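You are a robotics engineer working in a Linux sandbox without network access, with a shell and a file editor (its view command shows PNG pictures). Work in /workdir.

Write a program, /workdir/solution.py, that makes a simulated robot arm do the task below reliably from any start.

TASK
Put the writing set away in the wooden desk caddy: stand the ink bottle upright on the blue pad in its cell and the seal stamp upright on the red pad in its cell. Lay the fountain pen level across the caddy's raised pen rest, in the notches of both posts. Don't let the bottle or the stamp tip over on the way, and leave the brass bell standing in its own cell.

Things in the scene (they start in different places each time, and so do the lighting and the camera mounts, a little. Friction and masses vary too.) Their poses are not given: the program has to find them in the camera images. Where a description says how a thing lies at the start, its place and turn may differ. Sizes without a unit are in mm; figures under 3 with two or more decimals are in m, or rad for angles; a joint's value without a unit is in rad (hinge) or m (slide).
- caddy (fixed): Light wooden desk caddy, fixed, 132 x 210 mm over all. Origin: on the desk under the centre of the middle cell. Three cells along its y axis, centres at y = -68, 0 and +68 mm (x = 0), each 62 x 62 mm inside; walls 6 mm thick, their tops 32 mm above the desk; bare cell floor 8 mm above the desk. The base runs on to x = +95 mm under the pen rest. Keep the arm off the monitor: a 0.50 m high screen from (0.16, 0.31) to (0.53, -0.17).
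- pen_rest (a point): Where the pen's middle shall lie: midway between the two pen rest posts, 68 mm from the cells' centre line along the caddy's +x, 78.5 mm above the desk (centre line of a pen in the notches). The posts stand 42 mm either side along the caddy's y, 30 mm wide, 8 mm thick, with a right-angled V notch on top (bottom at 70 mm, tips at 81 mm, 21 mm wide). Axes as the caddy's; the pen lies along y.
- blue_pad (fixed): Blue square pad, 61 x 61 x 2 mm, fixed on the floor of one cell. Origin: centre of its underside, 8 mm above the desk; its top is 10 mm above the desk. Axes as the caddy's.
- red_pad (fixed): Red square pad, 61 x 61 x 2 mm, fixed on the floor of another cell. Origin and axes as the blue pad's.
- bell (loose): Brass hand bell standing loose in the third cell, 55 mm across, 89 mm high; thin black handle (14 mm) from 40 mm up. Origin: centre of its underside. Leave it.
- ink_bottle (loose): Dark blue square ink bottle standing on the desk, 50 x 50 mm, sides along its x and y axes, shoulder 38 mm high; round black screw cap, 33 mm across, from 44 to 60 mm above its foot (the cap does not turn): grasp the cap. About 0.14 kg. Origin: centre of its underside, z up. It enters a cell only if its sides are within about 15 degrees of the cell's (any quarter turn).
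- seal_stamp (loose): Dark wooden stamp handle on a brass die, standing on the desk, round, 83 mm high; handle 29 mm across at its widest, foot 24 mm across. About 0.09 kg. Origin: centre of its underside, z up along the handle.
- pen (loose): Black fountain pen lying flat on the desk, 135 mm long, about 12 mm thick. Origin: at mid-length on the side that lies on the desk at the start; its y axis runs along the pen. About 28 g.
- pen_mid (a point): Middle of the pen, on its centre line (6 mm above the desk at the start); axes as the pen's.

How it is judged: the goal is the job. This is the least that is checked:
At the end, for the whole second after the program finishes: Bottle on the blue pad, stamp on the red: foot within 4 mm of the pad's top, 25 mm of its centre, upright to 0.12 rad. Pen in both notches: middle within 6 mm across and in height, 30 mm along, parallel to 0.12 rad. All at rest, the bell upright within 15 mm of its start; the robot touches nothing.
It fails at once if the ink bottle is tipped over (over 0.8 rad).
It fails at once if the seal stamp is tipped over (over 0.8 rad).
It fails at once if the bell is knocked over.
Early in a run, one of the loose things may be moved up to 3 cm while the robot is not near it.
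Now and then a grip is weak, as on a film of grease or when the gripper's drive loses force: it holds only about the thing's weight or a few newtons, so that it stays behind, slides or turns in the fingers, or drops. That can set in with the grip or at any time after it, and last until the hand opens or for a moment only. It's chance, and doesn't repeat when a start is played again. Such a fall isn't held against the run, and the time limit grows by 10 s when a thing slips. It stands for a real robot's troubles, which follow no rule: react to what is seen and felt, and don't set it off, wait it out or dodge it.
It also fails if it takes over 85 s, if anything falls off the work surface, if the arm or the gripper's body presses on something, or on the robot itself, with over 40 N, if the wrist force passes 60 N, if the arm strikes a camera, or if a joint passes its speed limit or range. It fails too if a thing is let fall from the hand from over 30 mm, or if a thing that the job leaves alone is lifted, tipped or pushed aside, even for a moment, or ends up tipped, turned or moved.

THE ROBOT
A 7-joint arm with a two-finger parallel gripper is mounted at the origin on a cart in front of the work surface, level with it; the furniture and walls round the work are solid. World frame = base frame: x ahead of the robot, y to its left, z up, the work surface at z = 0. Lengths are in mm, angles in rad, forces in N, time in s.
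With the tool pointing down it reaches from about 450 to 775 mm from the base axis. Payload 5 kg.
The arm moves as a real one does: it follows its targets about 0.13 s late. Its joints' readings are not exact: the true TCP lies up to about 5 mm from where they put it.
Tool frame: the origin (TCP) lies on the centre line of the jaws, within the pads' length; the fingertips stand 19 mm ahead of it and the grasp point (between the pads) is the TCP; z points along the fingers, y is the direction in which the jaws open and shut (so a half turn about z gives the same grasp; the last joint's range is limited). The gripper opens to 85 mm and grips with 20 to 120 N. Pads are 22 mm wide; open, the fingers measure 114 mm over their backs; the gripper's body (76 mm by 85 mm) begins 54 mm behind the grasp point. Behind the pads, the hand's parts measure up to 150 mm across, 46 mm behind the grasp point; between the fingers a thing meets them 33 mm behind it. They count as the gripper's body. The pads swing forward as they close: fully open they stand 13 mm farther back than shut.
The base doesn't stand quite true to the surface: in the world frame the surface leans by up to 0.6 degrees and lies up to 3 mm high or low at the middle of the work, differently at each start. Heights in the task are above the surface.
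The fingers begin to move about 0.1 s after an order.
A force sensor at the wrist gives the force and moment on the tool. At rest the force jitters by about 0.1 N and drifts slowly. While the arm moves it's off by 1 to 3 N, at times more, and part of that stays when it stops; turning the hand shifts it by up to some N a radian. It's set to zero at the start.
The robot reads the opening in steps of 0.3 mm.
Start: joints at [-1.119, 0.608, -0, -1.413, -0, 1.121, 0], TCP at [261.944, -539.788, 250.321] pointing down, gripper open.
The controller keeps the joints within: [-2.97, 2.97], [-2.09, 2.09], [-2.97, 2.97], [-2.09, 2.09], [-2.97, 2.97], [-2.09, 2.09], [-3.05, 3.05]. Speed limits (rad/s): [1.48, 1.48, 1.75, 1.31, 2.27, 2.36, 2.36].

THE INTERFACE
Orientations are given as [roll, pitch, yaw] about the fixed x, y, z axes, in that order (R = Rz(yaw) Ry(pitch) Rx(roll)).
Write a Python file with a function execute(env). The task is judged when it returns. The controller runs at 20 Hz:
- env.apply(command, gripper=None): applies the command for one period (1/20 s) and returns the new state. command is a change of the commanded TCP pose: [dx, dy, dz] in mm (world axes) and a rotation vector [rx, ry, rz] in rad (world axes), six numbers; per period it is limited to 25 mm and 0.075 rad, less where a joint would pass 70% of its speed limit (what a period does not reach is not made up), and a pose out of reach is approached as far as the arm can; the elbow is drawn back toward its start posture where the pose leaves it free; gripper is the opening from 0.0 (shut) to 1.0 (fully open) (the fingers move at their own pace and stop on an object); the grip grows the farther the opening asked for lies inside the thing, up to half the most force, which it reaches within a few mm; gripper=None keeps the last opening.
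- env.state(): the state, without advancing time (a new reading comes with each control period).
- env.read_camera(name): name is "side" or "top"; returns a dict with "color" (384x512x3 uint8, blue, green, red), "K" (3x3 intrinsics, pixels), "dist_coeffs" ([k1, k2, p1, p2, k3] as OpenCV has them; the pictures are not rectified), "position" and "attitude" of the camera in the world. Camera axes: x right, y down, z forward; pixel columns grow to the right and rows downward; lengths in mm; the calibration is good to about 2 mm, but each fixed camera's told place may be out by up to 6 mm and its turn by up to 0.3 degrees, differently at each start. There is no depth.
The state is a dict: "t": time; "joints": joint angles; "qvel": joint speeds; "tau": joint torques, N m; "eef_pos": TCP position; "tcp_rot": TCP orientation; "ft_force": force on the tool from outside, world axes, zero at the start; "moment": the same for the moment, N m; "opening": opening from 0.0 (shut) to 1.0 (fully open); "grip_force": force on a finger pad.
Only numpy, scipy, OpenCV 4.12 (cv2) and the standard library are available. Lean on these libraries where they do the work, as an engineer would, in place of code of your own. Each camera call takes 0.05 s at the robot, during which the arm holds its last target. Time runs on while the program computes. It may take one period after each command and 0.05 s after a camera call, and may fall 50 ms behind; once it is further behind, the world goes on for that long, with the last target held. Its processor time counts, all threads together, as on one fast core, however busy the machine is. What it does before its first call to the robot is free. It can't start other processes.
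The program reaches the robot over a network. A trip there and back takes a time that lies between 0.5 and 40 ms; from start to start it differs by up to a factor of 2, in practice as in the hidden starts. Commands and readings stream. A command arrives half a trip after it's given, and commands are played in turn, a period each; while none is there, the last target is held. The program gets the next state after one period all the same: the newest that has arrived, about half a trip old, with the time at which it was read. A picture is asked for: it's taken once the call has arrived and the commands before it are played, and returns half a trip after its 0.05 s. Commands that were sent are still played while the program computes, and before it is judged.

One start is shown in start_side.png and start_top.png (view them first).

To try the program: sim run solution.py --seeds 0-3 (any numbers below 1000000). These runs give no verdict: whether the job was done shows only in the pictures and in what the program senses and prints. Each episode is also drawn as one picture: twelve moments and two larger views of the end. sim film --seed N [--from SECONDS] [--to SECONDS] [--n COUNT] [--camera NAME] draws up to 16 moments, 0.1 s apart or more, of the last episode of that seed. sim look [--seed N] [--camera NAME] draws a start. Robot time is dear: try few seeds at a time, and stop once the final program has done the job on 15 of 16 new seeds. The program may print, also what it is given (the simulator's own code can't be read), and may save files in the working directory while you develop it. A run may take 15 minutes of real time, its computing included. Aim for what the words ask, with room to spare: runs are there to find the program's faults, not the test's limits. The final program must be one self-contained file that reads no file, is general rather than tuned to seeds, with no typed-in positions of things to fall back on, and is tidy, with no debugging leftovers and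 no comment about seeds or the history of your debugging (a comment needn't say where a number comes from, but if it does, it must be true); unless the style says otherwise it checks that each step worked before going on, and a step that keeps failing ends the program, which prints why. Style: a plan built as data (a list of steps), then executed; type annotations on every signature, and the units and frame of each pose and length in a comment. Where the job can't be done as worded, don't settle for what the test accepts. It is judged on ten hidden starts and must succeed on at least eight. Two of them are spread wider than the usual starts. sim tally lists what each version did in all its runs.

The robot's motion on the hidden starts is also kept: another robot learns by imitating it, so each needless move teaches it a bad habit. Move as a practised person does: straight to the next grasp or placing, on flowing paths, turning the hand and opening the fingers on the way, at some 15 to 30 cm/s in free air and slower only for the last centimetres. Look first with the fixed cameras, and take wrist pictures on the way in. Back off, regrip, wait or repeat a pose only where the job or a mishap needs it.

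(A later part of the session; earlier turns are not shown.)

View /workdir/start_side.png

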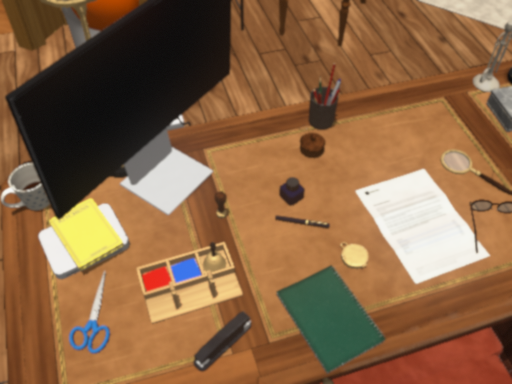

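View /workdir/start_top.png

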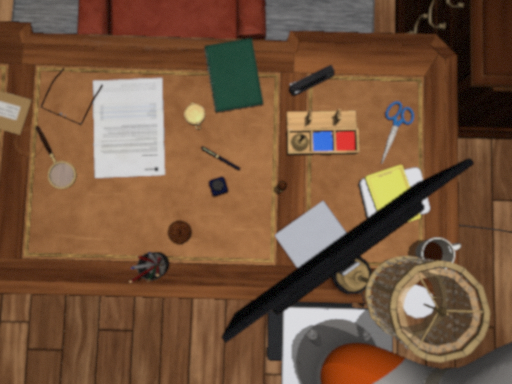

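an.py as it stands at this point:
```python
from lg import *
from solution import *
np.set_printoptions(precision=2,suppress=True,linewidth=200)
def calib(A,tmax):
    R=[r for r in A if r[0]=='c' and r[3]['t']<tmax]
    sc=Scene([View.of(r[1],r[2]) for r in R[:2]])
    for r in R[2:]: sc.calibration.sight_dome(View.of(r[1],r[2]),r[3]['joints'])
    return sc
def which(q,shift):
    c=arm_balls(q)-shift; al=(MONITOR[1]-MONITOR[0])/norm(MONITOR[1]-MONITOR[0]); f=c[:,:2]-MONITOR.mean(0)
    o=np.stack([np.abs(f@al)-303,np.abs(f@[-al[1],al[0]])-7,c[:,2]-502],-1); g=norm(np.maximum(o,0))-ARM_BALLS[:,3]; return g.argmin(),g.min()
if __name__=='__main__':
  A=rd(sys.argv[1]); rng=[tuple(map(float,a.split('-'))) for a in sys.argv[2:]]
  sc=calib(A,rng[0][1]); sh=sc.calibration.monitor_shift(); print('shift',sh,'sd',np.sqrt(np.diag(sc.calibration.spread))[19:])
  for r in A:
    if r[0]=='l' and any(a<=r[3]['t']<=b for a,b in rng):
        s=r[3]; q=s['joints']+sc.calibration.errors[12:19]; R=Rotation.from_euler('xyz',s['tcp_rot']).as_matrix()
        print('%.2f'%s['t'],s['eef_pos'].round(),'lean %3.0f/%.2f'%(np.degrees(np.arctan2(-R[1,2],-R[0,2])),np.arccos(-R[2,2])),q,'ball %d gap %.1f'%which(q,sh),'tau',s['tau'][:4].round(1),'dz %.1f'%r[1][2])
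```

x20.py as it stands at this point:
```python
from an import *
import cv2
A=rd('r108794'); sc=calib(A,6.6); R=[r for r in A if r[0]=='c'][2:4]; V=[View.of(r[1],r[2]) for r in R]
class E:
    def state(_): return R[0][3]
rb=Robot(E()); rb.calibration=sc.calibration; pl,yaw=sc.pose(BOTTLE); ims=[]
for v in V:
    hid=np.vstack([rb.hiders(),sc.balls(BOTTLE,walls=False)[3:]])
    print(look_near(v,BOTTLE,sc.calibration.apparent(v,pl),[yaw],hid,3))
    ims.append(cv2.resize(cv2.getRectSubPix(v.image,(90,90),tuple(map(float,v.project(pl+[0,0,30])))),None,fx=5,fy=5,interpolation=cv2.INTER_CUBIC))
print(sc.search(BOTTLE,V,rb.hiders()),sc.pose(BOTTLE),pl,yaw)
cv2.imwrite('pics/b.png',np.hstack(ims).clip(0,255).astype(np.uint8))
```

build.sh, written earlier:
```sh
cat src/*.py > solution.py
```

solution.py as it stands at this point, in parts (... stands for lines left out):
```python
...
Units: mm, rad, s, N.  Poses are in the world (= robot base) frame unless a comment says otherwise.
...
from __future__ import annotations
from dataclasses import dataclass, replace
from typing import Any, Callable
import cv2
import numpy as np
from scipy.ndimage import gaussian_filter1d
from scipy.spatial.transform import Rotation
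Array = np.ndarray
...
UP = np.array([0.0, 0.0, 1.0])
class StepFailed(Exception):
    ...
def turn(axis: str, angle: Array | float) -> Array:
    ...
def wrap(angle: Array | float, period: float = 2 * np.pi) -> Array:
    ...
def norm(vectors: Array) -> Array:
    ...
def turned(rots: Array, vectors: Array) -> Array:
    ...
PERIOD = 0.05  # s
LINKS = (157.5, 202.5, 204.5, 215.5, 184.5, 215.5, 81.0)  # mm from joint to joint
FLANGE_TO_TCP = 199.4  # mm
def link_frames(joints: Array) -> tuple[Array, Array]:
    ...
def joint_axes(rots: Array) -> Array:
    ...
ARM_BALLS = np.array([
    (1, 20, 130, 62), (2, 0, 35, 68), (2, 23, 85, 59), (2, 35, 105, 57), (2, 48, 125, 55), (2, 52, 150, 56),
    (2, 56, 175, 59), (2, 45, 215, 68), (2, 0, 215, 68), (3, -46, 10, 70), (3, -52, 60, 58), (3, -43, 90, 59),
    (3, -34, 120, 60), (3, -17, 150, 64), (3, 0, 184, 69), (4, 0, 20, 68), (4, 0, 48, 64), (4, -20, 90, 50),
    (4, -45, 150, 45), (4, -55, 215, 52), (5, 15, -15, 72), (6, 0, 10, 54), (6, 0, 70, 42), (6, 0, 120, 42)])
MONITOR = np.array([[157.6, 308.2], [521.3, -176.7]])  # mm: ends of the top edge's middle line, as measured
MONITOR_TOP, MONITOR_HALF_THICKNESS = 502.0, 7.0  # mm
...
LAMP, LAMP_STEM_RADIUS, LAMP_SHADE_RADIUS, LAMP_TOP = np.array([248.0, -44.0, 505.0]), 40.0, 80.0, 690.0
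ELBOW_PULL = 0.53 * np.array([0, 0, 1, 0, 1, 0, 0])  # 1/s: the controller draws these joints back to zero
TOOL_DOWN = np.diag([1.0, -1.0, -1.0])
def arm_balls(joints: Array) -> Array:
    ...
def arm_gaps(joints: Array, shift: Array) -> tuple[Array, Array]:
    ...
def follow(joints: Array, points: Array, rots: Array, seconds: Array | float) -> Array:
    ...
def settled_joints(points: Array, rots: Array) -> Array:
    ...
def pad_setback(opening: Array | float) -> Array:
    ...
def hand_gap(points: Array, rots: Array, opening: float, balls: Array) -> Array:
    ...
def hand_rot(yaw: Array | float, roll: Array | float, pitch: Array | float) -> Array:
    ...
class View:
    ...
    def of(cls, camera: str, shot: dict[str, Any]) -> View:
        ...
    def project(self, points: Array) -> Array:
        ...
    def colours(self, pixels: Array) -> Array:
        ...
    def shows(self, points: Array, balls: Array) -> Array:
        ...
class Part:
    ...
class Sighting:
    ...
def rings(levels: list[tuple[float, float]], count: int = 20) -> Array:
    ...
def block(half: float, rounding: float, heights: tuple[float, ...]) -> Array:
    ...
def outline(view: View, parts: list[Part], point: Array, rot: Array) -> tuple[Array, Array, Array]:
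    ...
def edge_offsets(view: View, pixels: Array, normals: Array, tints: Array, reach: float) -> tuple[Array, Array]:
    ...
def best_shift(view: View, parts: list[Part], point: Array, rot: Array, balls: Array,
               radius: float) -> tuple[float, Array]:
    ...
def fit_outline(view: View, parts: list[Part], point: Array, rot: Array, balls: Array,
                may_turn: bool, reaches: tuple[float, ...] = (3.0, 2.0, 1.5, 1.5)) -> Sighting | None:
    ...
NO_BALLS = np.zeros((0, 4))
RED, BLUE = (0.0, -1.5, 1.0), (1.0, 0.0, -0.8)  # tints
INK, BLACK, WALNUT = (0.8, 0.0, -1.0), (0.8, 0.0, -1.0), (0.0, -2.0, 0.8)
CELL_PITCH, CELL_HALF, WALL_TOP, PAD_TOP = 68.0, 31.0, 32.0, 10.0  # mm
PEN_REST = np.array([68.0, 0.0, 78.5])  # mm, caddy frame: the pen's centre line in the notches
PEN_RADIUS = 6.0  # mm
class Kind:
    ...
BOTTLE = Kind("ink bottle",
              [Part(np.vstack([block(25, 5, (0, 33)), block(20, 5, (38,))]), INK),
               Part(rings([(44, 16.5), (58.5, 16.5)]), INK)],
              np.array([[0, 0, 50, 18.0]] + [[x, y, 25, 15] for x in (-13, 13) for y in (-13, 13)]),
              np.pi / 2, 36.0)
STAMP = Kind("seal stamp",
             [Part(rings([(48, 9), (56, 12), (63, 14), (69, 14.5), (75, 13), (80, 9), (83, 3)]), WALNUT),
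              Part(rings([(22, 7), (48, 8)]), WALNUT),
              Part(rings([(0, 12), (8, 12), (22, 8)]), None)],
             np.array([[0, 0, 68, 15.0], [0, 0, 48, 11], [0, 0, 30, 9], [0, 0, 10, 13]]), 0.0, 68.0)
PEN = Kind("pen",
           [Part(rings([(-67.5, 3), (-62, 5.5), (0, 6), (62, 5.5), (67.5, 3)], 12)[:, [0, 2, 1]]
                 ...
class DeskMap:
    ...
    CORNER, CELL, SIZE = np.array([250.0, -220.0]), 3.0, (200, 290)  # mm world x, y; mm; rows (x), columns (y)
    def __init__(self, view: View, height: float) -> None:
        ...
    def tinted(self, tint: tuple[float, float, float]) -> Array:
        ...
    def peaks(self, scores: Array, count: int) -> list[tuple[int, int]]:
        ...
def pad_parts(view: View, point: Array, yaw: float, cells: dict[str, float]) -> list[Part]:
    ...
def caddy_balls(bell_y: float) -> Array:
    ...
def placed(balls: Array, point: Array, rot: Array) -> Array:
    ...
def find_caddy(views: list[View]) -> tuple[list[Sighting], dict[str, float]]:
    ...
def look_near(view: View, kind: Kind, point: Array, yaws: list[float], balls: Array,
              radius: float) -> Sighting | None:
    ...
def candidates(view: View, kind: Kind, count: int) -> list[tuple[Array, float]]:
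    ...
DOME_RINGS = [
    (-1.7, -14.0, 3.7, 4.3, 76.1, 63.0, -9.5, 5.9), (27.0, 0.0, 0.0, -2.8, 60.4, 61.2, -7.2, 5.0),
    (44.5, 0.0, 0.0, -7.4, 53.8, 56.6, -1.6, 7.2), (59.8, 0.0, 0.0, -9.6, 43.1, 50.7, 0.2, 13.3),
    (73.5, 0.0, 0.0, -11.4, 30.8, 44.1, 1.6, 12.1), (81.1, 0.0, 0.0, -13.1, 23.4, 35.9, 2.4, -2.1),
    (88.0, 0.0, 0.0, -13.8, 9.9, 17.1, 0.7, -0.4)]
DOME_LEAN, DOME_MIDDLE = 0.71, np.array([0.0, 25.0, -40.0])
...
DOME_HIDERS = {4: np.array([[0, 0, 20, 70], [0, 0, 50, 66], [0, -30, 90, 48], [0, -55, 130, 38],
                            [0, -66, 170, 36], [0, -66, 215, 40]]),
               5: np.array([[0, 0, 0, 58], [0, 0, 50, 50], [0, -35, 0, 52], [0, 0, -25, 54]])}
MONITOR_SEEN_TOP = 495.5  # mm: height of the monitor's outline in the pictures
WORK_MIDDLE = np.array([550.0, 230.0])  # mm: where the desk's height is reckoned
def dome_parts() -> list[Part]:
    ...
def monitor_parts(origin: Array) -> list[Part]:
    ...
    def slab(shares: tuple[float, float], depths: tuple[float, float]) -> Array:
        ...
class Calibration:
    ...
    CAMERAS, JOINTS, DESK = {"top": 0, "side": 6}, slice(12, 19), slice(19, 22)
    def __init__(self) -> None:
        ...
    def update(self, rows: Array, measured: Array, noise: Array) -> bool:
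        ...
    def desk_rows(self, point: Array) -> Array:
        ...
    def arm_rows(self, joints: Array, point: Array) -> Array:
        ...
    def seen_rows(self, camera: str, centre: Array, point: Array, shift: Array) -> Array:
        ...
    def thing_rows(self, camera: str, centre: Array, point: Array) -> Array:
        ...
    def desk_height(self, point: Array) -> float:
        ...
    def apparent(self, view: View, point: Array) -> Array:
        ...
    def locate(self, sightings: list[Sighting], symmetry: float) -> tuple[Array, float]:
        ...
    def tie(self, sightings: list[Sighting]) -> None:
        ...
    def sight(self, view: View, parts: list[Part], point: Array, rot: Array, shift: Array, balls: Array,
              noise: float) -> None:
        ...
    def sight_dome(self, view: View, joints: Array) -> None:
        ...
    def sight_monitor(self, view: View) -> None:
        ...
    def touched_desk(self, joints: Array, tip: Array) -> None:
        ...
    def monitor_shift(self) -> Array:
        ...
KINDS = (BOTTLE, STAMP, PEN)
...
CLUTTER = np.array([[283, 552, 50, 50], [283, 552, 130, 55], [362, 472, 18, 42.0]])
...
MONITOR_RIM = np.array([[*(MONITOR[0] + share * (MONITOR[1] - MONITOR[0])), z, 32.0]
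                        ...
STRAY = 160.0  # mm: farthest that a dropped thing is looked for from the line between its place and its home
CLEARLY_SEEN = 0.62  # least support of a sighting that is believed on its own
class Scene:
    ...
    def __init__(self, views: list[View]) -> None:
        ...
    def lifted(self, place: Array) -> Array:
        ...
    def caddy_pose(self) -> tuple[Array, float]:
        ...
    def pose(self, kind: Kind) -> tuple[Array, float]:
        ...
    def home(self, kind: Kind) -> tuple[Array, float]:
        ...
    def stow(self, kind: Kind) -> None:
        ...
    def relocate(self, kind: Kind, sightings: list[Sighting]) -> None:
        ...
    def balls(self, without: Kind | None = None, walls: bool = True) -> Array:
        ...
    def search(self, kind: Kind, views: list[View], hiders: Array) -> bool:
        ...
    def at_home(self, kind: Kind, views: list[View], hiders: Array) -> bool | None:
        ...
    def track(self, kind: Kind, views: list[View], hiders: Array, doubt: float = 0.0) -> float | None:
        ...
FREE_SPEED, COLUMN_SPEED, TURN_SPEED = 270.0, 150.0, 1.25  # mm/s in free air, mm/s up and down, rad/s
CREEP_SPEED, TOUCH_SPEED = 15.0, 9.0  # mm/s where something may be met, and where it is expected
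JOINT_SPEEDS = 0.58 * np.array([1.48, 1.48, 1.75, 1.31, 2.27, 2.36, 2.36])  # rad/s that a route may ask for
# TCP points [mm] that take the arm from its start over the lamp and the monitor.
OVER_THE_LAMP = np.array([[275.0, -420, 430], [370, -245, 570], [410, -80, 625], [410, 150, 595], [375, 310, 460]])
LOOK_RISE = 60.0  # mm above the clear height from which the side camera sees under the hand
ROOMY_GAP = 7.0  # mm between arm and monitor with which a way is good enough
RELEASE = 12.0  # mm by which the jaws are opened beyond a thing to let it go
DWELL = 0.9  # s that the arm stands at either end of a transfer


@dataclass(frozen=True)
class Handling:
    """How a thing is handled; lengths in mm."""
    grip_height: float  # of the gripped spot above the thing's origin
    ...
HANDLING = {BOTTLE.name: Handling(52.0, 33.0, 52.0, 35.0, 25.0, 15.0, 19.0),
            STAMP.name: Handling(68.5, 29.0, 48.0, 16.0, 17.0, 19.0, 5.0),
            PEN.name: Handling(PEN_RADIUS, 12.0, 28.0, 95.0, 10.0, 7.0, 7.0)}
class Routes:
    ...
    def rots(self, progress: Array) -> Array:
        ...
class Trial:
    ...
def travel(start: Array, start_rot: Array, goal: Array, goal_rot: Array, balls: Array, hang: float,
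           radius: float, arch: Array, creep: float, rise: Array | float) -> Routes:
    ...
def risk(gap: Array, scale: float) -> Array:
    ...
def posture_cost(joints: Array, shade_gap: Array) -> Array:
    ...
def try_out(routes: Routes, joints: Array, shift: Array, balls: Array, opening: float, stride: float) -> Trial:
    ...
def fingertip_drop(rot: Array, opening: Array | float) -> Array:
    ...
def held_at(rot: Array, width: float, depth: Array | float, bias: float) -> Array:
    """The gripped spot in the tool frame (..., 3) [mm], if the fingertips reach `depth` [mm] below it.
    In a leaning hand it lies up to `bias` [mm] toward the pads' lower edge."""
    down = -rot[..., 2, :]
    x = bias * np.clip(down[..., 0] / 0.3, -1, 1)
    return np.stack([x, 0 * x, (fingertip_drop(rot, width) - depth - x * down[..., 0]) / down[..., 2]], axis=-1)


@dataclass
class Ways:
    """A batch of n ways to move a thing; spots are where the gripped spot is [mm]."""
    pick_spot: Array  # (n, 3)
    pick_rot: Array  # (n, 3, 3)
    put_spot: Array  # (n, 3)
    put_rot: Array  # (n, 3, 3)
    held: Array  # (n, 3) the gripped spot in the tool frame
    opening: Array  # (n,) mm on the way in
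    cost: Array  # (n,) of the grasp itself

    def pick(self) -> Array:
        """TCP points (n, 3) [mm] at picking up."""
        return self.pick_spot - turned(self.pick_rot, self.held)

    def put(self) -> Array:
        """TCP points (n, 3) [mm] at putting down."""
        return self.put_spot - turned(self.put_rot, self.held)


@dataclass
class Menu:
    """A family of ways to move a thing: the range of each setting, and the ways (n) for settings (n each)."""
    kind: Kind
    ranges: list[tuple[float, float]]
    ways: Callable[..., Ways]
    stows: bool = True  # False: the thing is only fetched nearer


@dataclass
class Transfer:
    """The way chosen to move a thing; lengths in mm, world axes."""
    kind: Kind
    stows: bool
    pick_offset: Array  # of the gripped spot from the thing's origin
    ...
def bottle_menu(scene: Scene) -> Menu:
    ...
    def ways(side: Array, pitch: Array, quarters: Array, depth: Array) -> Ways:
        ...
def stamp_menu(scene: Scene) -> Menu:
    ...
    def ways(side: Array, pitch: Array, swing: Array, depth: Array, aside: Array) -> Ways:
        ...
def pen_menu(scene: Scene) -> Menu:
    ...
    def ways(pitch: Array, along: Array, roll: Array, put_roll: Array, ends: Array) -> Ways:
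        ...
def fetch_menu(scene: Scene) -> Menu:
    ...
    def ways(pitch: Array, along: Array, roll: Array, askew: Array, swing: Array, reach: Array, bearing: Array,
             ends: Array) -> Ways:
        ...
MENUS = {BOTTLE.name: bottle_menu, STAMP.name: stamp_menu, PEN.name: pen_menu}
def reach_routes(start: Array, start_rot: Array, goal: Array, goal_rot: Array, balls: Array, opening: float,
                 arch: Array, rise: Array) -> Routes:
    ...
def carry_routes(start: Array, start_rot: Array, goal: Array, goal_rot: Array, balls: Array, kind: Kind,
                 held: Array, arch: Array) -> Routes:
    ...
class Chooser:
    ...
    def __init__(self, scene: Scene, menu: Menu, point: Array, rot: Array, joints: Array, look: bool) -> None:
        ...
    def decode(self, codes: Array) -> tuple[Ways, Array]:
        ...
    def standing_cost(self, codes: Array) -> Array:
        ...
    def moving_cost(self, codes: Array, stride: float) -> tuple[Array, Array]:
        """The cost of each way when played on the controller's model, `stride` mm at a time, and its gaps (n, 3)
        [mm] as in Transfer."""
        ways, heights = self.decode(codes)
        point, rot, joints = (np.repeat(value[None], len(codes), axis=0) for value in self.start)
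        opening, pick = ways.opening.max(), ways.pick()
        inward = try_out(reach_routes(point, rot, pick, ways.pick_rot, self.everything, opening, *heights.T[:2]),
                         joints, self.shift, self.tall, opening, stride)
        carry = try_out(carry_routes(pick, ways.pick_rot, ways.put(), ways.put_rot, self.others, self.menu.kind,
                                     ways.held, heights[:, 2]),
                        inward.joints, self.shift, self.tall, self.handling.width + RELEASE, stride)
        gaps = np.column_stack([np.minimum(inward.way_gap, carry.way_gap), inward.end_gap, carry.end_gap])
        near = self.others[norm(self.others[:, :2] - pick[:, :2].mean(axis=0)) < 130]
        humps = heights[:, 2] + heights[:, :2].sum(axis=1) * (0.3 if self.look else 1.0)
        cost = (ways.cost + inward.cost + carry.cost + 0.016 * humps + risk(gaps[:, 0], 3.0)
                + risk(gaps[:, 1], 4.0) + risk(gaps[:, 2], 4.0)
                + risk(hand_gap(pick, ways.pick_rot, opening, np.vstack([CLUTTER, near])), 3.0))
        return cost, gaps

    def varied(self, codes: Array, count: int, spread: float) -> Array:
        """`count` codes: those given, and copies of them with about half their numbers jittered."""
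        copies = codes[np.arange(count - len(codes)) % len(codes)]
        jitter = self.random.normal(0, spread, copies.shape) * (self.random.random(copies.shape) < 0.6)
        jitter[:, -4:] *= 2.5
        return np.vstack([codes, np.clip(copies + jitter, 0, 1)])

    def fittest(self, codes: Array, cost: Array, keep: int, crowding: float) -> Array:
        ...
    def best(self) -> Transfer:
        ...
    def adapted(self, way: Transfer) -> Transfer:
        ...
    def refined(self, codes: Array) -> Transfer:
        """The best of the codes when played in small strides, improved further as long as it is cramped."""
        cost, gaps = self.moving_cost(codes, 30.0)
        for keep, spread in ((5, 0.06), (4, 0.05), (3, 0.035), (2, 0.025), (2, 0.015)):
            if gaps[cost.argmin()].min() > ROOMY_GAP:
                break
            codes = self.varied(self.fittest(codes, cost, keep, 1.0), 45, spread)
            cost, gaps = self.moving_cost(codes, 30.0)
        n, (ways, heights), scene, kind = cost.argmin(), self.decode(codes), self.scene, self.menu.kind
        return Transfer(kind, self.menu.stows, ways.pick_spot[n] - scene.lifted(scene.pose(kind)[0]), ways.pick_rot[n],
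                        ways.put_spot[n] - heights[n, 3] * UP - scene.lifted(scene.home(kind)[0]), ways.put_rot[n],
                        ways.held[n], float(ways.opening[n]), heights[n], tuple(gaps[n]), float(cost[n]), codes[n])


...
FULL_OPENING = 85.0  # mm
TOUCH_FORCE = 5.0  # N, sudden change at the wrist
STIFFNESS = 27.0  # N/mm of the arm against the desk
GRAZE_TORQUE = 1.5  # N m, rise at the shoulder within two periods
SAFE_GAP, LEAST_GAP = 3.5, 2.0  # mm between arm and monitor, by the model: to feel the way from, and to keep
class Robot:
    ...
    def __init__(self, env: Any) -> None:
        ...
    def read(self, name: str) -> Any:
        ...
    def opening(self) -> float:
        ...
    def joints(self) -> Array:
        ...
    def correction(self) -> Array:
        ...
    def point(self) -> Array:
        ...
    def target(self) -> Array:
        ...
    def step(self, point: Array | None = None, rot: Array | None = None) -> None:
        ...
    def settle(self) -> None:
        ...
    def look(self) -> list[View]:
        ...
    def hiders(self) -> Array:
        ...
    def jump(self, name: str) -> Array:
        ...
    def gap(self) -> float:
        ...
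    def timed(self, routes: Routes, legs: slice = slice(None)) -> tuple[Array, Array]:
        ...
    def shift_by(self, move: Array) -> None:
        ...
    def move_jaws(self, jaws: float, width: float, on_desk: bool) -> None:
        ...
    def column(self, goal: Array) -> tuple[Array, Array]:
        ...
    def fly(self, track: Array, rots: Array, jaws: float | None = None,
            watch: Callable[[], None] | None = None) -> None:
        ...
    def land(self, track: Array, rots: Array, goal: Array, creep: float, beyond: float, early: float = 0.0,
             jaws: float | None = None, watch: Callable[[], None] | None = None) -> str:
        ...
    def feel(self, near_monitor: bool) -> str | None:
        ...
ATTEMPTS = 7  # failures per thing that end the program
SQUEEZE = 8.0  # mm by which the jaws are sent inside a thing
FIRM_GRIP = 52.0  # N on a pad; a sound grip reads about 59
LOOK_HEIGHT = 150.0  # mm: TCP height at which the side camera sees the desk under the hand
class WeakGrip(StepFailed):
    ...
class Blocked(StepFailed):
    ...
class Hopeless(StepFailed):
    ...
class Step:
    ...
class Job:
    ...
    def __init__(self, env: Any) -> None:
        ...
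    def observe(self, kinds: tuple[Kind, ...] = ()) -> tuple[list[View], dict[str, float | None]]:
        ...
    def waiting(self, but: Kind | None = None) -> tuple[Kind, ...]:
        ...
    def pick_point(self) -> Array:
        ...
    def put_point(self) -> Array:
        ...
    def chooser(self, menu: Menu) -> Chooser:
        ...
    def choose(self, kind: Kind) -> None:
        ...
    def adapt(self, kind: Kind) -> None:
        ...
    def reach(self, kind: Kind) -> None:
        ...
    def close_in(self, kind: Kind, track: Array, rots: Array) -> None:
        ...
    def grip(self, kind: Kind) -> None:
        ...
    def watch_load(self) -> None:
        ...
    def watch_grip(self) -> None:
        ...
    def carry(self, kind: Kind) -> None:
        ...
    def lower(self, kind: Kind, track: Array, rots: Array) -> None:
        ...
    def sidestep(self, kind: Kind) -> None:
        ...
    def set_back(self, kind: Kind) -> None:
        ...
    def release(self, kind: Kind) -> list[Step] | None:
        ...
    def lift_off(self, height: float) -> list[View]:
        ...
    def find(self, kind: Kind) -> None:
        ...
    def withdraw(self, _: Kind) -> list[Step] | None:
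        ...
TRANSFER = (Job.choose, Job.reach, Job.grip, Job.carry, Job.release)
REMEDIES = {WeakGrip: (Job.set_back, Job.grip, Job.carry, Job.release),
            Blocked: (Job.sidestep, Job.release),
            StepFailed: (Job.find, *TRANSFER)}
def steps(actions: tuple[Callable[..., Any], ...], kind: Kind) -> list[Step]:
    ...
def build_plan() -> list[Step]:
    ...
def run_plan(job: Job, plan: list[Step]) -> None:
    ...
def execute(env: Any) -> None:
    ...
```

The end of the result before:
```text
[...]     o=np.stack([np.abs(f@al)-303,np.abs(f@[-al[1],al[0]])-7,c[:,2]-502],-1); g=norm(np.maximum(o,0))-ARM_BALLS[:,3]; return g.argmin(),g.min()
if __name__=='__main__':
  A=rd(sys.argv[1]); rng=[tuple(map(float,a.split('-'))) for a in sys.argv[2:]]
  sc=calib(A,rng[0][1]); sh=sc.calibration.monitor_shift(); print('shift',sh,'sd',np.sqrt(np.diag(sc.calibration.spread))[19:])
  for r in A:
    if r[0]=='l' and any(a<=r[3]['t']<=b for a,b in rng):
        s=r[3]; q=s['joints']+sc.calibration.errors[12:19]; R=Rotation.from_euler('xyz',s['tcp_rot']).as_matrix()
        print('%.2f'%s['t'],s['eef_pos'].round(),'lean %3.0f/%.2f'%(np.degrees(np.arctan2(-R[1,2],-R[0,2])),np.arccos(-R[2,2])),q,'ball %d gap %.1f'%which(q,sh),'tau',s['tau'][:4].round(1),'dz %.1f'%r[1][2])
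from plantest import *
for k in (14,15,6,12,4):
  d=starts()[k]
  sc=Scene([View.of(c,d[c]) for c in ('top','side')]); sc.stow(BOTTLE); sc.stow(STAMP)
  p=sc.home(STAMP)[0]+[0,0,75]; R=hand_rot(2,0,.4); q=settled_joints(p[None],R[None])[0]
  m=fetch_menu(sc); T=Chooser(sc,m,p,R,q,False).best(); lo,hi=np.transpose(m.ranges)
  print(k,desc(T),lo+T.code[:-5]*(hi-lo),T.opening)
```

```bash
cd /workdir && cat plantest.py; cat lg.py | head -20; ls runs | wc -l; cat > x20.py <<'E'
from plantest import *
from an import calib, rd
import glob,os
seen=set(); out=[]
scs=[]
for k,d in starts().items() if isinstance(starts(),dict) else enumerate(starts()):
    try: scs.append((str(k),Scene([View.of(c,d[c]) for c in ('top','side')])))
    except Exception as e: print(k,e)
for n in ('r99221','r119692','r108794'): scs.append((n,calib(rd(n),19)))
for k,sc in scs:
    m=fetch_menu(sc); lo,hi=np.transpose(m.ranges); c=np.random.default_rng(0).random((500,len(lo)))
    w=m.ways(*(lo+c*(hi-lo)).T); J=settled_joints(w.pick(),w.pick_rot); g=arm_gaps(J,sc.calibration.monitor_shift())[0]
    p,y=sc.pose(PEN); s=np.sort(g)[::-1]
    out.append((s[0],'%8s pen %s r %.0f rel %.2f  best %.1f 5th %.1f 20th %.1f'%(k,p[:2].round(),norm(p[:2]),wrap(y-np.arctan2(p[1],p[0]),np.pi),s[0],s[4],s[19])))
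for _,l in sorted(out): print(l)
E
OMP_NUM_THREADS=1 python3 x20.py
```

```text
from ptest import *
import sys
def lean(R): return '%3.0f/%.2f'%(np.degrees(np.arctan2(-R[1,2],-R[0,2])),np.arccos(-R[2,2]))
def desc(T): return '%s cost %5.1f gaps %3.0f %3.0f %3.0f pick %s put %s turn %4.1f h %3d %3d %3d %2d'%(T.kind.name[:3] if T.stows else 'FET',T.cost,*T.gaps,lean(T.pick_rot),lean(T.put_rot),Rotation.from_matrix(T.put_rot@T.pick_rot.T).as_rotvec()[2],*T.heights)
def play(sc,T,p,R,q):
    K=T.kind; pick=sc.lifted(sc.pose(K)[0])+T.pick_offset-T.pick_rot@T.held; put=sc.lifted(sc.home(K)[0])+T.put_offset-T.put_rot@T.held; sh=sc.calibration.monitor_shift()
    a=try_out(reach_routes(p[None],R[None],pick[None],T.pick_rot[None],sc.balls(),T.opening,T.heights[:1],T.heights[1:2]),q[None],sh,sc.balls(K),40,30)
    b=try_out(carry_routes(pick[None],T.pick_rot[None],put[None],T.put_rot[None],sc.balls(K),K,T.held[None],T.heights[2:3]),a.joints,sh,sc.balls(K),40,30)
    return put,T.put_rot,b.joints[0]
def plan_all(sc,tag):
    q=U.Q0.copy();p=np.array([261.9,-539.8,250.3]);R=hand_rot(-1.119,0,0)
    for K in KINDS:
        t=time.process_time(); T=Chooser(sc,MENUS[K.name](sc),p,R,q,K is BOTTLE).best(); t=time.process_time()-t
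        print(tag,desc(T),'t %.2f'%t)
        if K is PEN and T.cost>16:
            if min(T.gaps)<3:
              t=time.process_time(); F=Chooser(sc,fetch_menu(sc),p,R,q,False).best(); print('      |',desc(F),'t %.2f'%(time.process_time()-t))
        p,R,q=play(sc,T,p,R,q); sc.stow(K)
if __name__=='__main__':
  for k,d in enumerate(starts()):
    sc=Scene([View.of(c,d[c]) for c in ('top','side')])
    plan_all(sc,'%2d'%k)
import sys,pickle,numpy as np
np.set_printoptions(precision=1,suppress=True,linewidth=200)
def rd(n):
    f=open('runs/%s.pkl'%n,'rb');o=[]
    while True:
        try:o.append(pickle.load(f))
        except Exception: return o
if __name__=='__main__':
  R=rd(sys.argv[1]); rng=[tuple(map(float,a.split('-'))) for a in sys.argv[2:]]
  for r in R:
    t=r[2] if r[0]=='m' else r[3]['t']
    if any(a<=t<=b for a,b in rng):
        if r[0]=='l': s=r[3]; print('%.2f'%t,r[1][:3],'g %.1f'%(r[2]*85),s['eef_pos'],'F',s['ft_force'],'op %.1f gf %.0f tau %.1f'%(s['opening']*85,s['grip_force'],s['tau'][1]))
        else: print('%.2f'%t,r[0],r[1])
29
 r119692 pen [671. 256.] r 719 rel 0.02  best -11.7 5th -14.6 20th -21.8
      14 pen [666. 263.] r 716 rel -0.10  best -7.4 5th -15.0 20th -20.1
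      15 pen [575. 427.] r 716 rel -0.12  best -3.1 5th -11.0 20th -16.4
  r99221 pen [677. 212.] r 709 rel 0.71  best 2.3 5th -2.3 20th -13.8
      20 pen [654. 220.] r 690 rel 1.42  best 5.7 5th 0.5 20th -6.6
       6 pen [658. 232.] r 698 rel 0.51  best 6.7 5th -0.5 20th -7.4
      19 pen [609. 253.] r 659 rel -0.51  best 9.4 5th 5.5 20th 0.2
       8 pen [609. 352.] r 703 rel -1.55  best 9.7 5th 8.6 20th 1.2
       1 pen [615. 263.] r 669 rel 0.32  best 10.0 5th 5.6 20th 1.1
      12 pen [576. 400.] r 701 rel 0.49  best 12.2 5th 4.0 20th -5.0
       4 pen [605. 367.] r 707 rel -1.50  best 12.6 5th 8.6 20th 1.3
      17 pen [601. 244.] r 648 rel 0.03  best 13.3 5th 11.1 20th 4.6
       2 pen [598. 261.] r 652 rel -1.31  best 13.6 5th 10.8 20th 4.1
       0 pen [554. 371.] r 667 rel -1.12  best 15.6 5th 12.6 20th 5.8
 r108794 pen [485. 205.] r 526 rel -1.05  best 16.8 5th 12.7 20th 10.6
      10 pen [567. 312.] r 647 rel -1.18  best 16.9 5th 14.0 20th 8.7
       3 pen [565. 327.] r 653 rel -0.71  best 17.3 5th 15.2 20th 8.6
      21 pen [547. 234.] r 595 rel 0.19  best 18.6 5th 15.8 20th 12.9
       7 pen [554. 363.] r 663 rel -1.37  best 18.7 5th 14.8 20th 10.0
      11 pen [504. 292.] r 583 rel 1.00  best 19.5 5th 17.9 20th 14.1
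      22 pen [523. 346.] r 627 rel -0.22  best 19.5 5th 17.7 20th 14.6
       9 pen [533. 375.] r 652 rel -1.48  best 20.6 5th 15.6 20th 11.0
       5 pen [510. 220.] r 555 rel 0.70  best 20.6 5th 18.2 20th 13.4
      13 pen [503. 436.] r 665 rel -1.33  best 22.0 5th 18.8 20th 13.5
      16 pen [525. 376.] r 646 rel 0.56  best 22.3 5th 19.8 20th 15.8
      18 pen [487. 360.] r 605 rel 1.07  best 22.7 5th 21.3 20th 18.9
```

```bash
cd /workdir && cp -r src src19 && cp solution.py solution19.py && cat > ed.py <<'E'
def sub(f,a,b):
    f='src/'+f; s=open(f).read(); assert s.count(a)==1,(f,a,s.count(a)); open(f,'w').write(s.replace(a,b))
E
cat > /tmp/e1.py <<'E'
import sys; sys.path.insert(0,'/workdir')
from ed import sub
sub('g_plan.py','''    stows: bool = True  # False: the thing is only fetched nearer
''','''    stows: bool = True  # False: the thing is put down on the desk
    push: Array | None = None  # mm by which it is then moved along the desk, to push the pen
''')
sub('g_plan.py','''    stows: bool
    pick_offset''','''    stows: bool
    push: Array | None
    pick_offset''')
sub('g_plan.py','''        return Transfer(kind, self.menu.stows, ways.pick_spot[n] - scene.lifted(scene.pose(kind)[0]), ways.pick_rot[n],
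''','''        return Transfer(kind, self.menu.stows, self.menu.push,
                        ways.pick_spot[n] - scene.lifted(scene.pose(kind)[0]), ways.pick_rot[n],
''')
sub('g_plan.py','''

MENUS = {''','''

def sweep_menu(scene: Scene) -> Menu:
    """A pen beyond the hand's reach is pushed nearer with the stamp's foot: the tall stamp keeps the arm higher."""
    (pen, yaw), stowing, balls = scene.pose(PEN), stamp_menu(scene), scene.balls(PEN)
    across, along = turn("z", yaw).T[:2]
    across = across * np.sign(across @ turn("z", -0.3) @ -pen)  # inward, and if anything away from the caddy
    lengths = np.arange(30, 101, 5)  # mm
    swept = scene.lifted(pen) + lengths[:, None, None] * across + np.linspace(-65, 65, 9)[:, None] * along
    room = (norm(swept[:, :, None, :2] - balls[:, :2]) - balls[:, 3]).min(axis=(1, 2))
    push = across * lengths[max(np.cumprod(room > 35).sum() - 1, 0)]
    behind = scene.lifted(pen - (PUSH_REACH + 8) * across) + HANDLING[STAMP.name].grip_height * UP

    def ways(side: Array, pitch: Array, swing: Array, depth: Array) -> Ways:
        way = replace(stowing.ways(side, pitch, swing, depth, 0 * side), put_spot=np.tile(behind, (len(side), 1)))
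        end_gap = arm_gaps(settled_joints(way.put() + push, way.put_rot), scene.calibration.monitor_shift())[0]
        return replace(way, cost=way.cost + risk(end_gap, 4.0))

    return Menu(STAMP, [(2.4, 4.2), *stowing.ranges[1:4]], ways, stows=False, push=push)


MENUS = {''')
sub('g_plan.py','''DWELL = 0.9''','''PUSH_REACH = 18.0  # mm from the stamp's axis to the centre line of a pen that its foot pushes
DWELL = 0.9''')
sub('g_plan.py','''    def varied(self''','''    def room(self) -> float:
        """The widest gap [mm] to the monitor with which the arm could stand at the grasp."""
        ways, _ = self.decode(self.random.random((700, len(self.menu.ranges) + 5)))
        return float(arm_gaps(settled_joints(ways.pick(), ways.pick_rot), self.shift)[0].max())

    def varied(self''')
sub('g_plan.py','''                + risk(gaps[:, 1], 4.0) + risk(gaps[:, 2], 4.0)
''','''                + risk(gaps[:, 1], 4.0) + 6 * np.maximum(2 - gaps[:, 1], 0) + risk(gaps[:, 2], 4.0)
''')
E
python3 /tmp/e1.py && sh build.sh && cat > x21.py <<'E'
from plantest import *
from an import calib, rd
scs=[(str(k),Scene([View.of(c,d[c]) for c in ('top','side')])) for k,d in enumerate(starts()) if k in (14,15,20,6,12,8)]
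for n in ('r99221','r119692'): scs.append((n,calib(rd(n),19)))
for k,sc in scs:
    sc.stow(BOTTLE)
    p=sc.home(BOTTLE)[0]+[0,0,60]; R=hand_rot(2,0,.4); q=settled_joints(p[None],R[None])[0]
    t=time.process_time(); room=Chooser(sc,fetch_menu(sc),p,R,q,False).room(); t=time.process_time()-t
    m=sweep_menu(sc); t1=time.process_time(); T=Chooser(sc,m,p,R,q,False).best(); t1=time.process_time()-t1; lo,hi=np.transpose(m.ranges)
    pen=sc.pose(PEN)[0]
    print(k,'room %.1f (%.2fs)'%(room,t),'pen',pen[:2].round(),'caddy',sc.caddy_pose()[0][:2].round(),'stamp',sc.pose(STAMP)[0][:2].round(),'push',m.push.round(),'r',norm(pen+m.push).round())
    print('    ',desc(T),lo+T.code[:-5]*(hi-lo),'%.2fs'%t1)
    print('    ',desc(Chooser(sc,stamp_menu(sc),p,R,q,False).best()))
E
OMP_NUM_THREADS=1 python3 x21.py
```

```text
6 room 2.2 (0.02s) pen [658. 232.] caddy [634.  28.] stamp [463. 389.] push [-23. -26.  -0.] r 668.0
     FET cost   8.0 gaps  18  25  14 pick 136/0.44 put -177/0.44 turn  0.8 h  16   9  19  0 [ 3.19  0.44  0.81 11.68] 0.18s
     sea cost   6.6 gaps  19  29  14 pick 135/0.36 put 125/0.36 turn -0.2 h  23   0  19  0
8 room 10.7 (0.01s) pen [609. 352.] caddy [556.  96.] stamp [428. 324.] push [-52.  86.   0.] r 709.0
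     FET cost   4.6 gaps  15  27  21 pick 105/0.43 put -168/0.43 turn  1.5 h  20   3  17  0 [ 3.35  0.43  1.51 17.04] 0.19s
     sea cost   3.5 gaps  18  20  27 pick  64/0.30 put  85/0.30 turn  0.4 h  22   0  15  0
12 room 6.1 (0.01s) pen [576. 400.] caddy [541. 216.] stamp [422. 336.] push [-14. -27.  -0.] r 675.0
     FET cost   4.4 gaps  20  23  17 pick 111/0.41 put -155/0.41 turn  1.6 h  18   0  15  0 [ 3.58  0.41  1.64 14.63] 0.18s
     sea cost   3.0 gaps  25  22  28 pick  61/0.08 put  94/0.08 turn  0.6 h  15   0  18  0
14 room -5.2 (0.01s) pen [666. 263.] caddy [585.  63.] stamp [478. 205.] push [-58. -16.  -0.] r 656.0
     FET cost   8.9 gaps  17  21  12 pick 101/0.52 put -169/0.52 turn  1.6 h  18  27  15  0 [ 3.33  0.52  1.56 12.26] 0.17s
     sea cost   4.3 gaps  16  24  23 pick  94/0.35 put 104/0.35 turn  0.2 h  19   0  15  0
15 room 1.3 (0.01s) pen [575. 427.] caddy [582.  94.] stamp [501. 200.] push [-87. -50.  -0.] r 617.0
     FET cost   6.6 gaps  21  21  10 pick 113/0.41 put -159/0.41 turn  1.5 h  15   9  24  0 [ 3.51  0.41  1.53 10.42] 0.17s
     sea cost   6.4 gaps  23  21  13 pick 113/0.44 put  98/0.44 turn -0.3 h  25  12  26  0
20 room 4.4 (0.01s) pen [654. 220.] caddy [611.  48.] stamp [602. 367.] push [-17.  99.   0.] r 712.0
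     FET cost   5.6 gaps  24  21  18 pick -137/0.37 put -178/0.37 turn -0.7 h  15   0  23  0 [ 3.17  0.37 -0.71 10.61] 0.17s
     sea cost  10.1 gaps  29  26   7 pick -167/0.42 put 107/0.42 turn -1.5 h  15  19  15  0
r99221 room 1.7 (0.01s) pen [677. 212.] caddy [546.  88.] stamp [449. 443.] push [-16. -25.  -0.] r 687.0
     FET cost  27.2 gaps   1  15  10 pick 153/0.37 put -171/0.37 turn  0.6 h 235   9  24  0 [ 3.3   0.37  0.64 11.43] 0.33s
     sea cost  22.4 gaps   1  21  17 pick 154/0.31 put  79/0.31 turn -1.3 h 235   1  15  0
r119692 room -8.0 (0.01s) pen [671. 256.] caddy [628.  15.] stamp [384. 282.] push [-93. -38.  -0.] r 619.0
     FET cost  15.8 gaps  19  29   5 pick  55/0.40 put -173/0.40 turn  2.3 h  15   0  15  0 [ 3.26  0.4   2.3  10.  ] 0.31s
     sea cost  10.7 gaps  22  24  11 pick  79/0.47 put 113/0.47 turn  0.6 h  28   6  15  0
```

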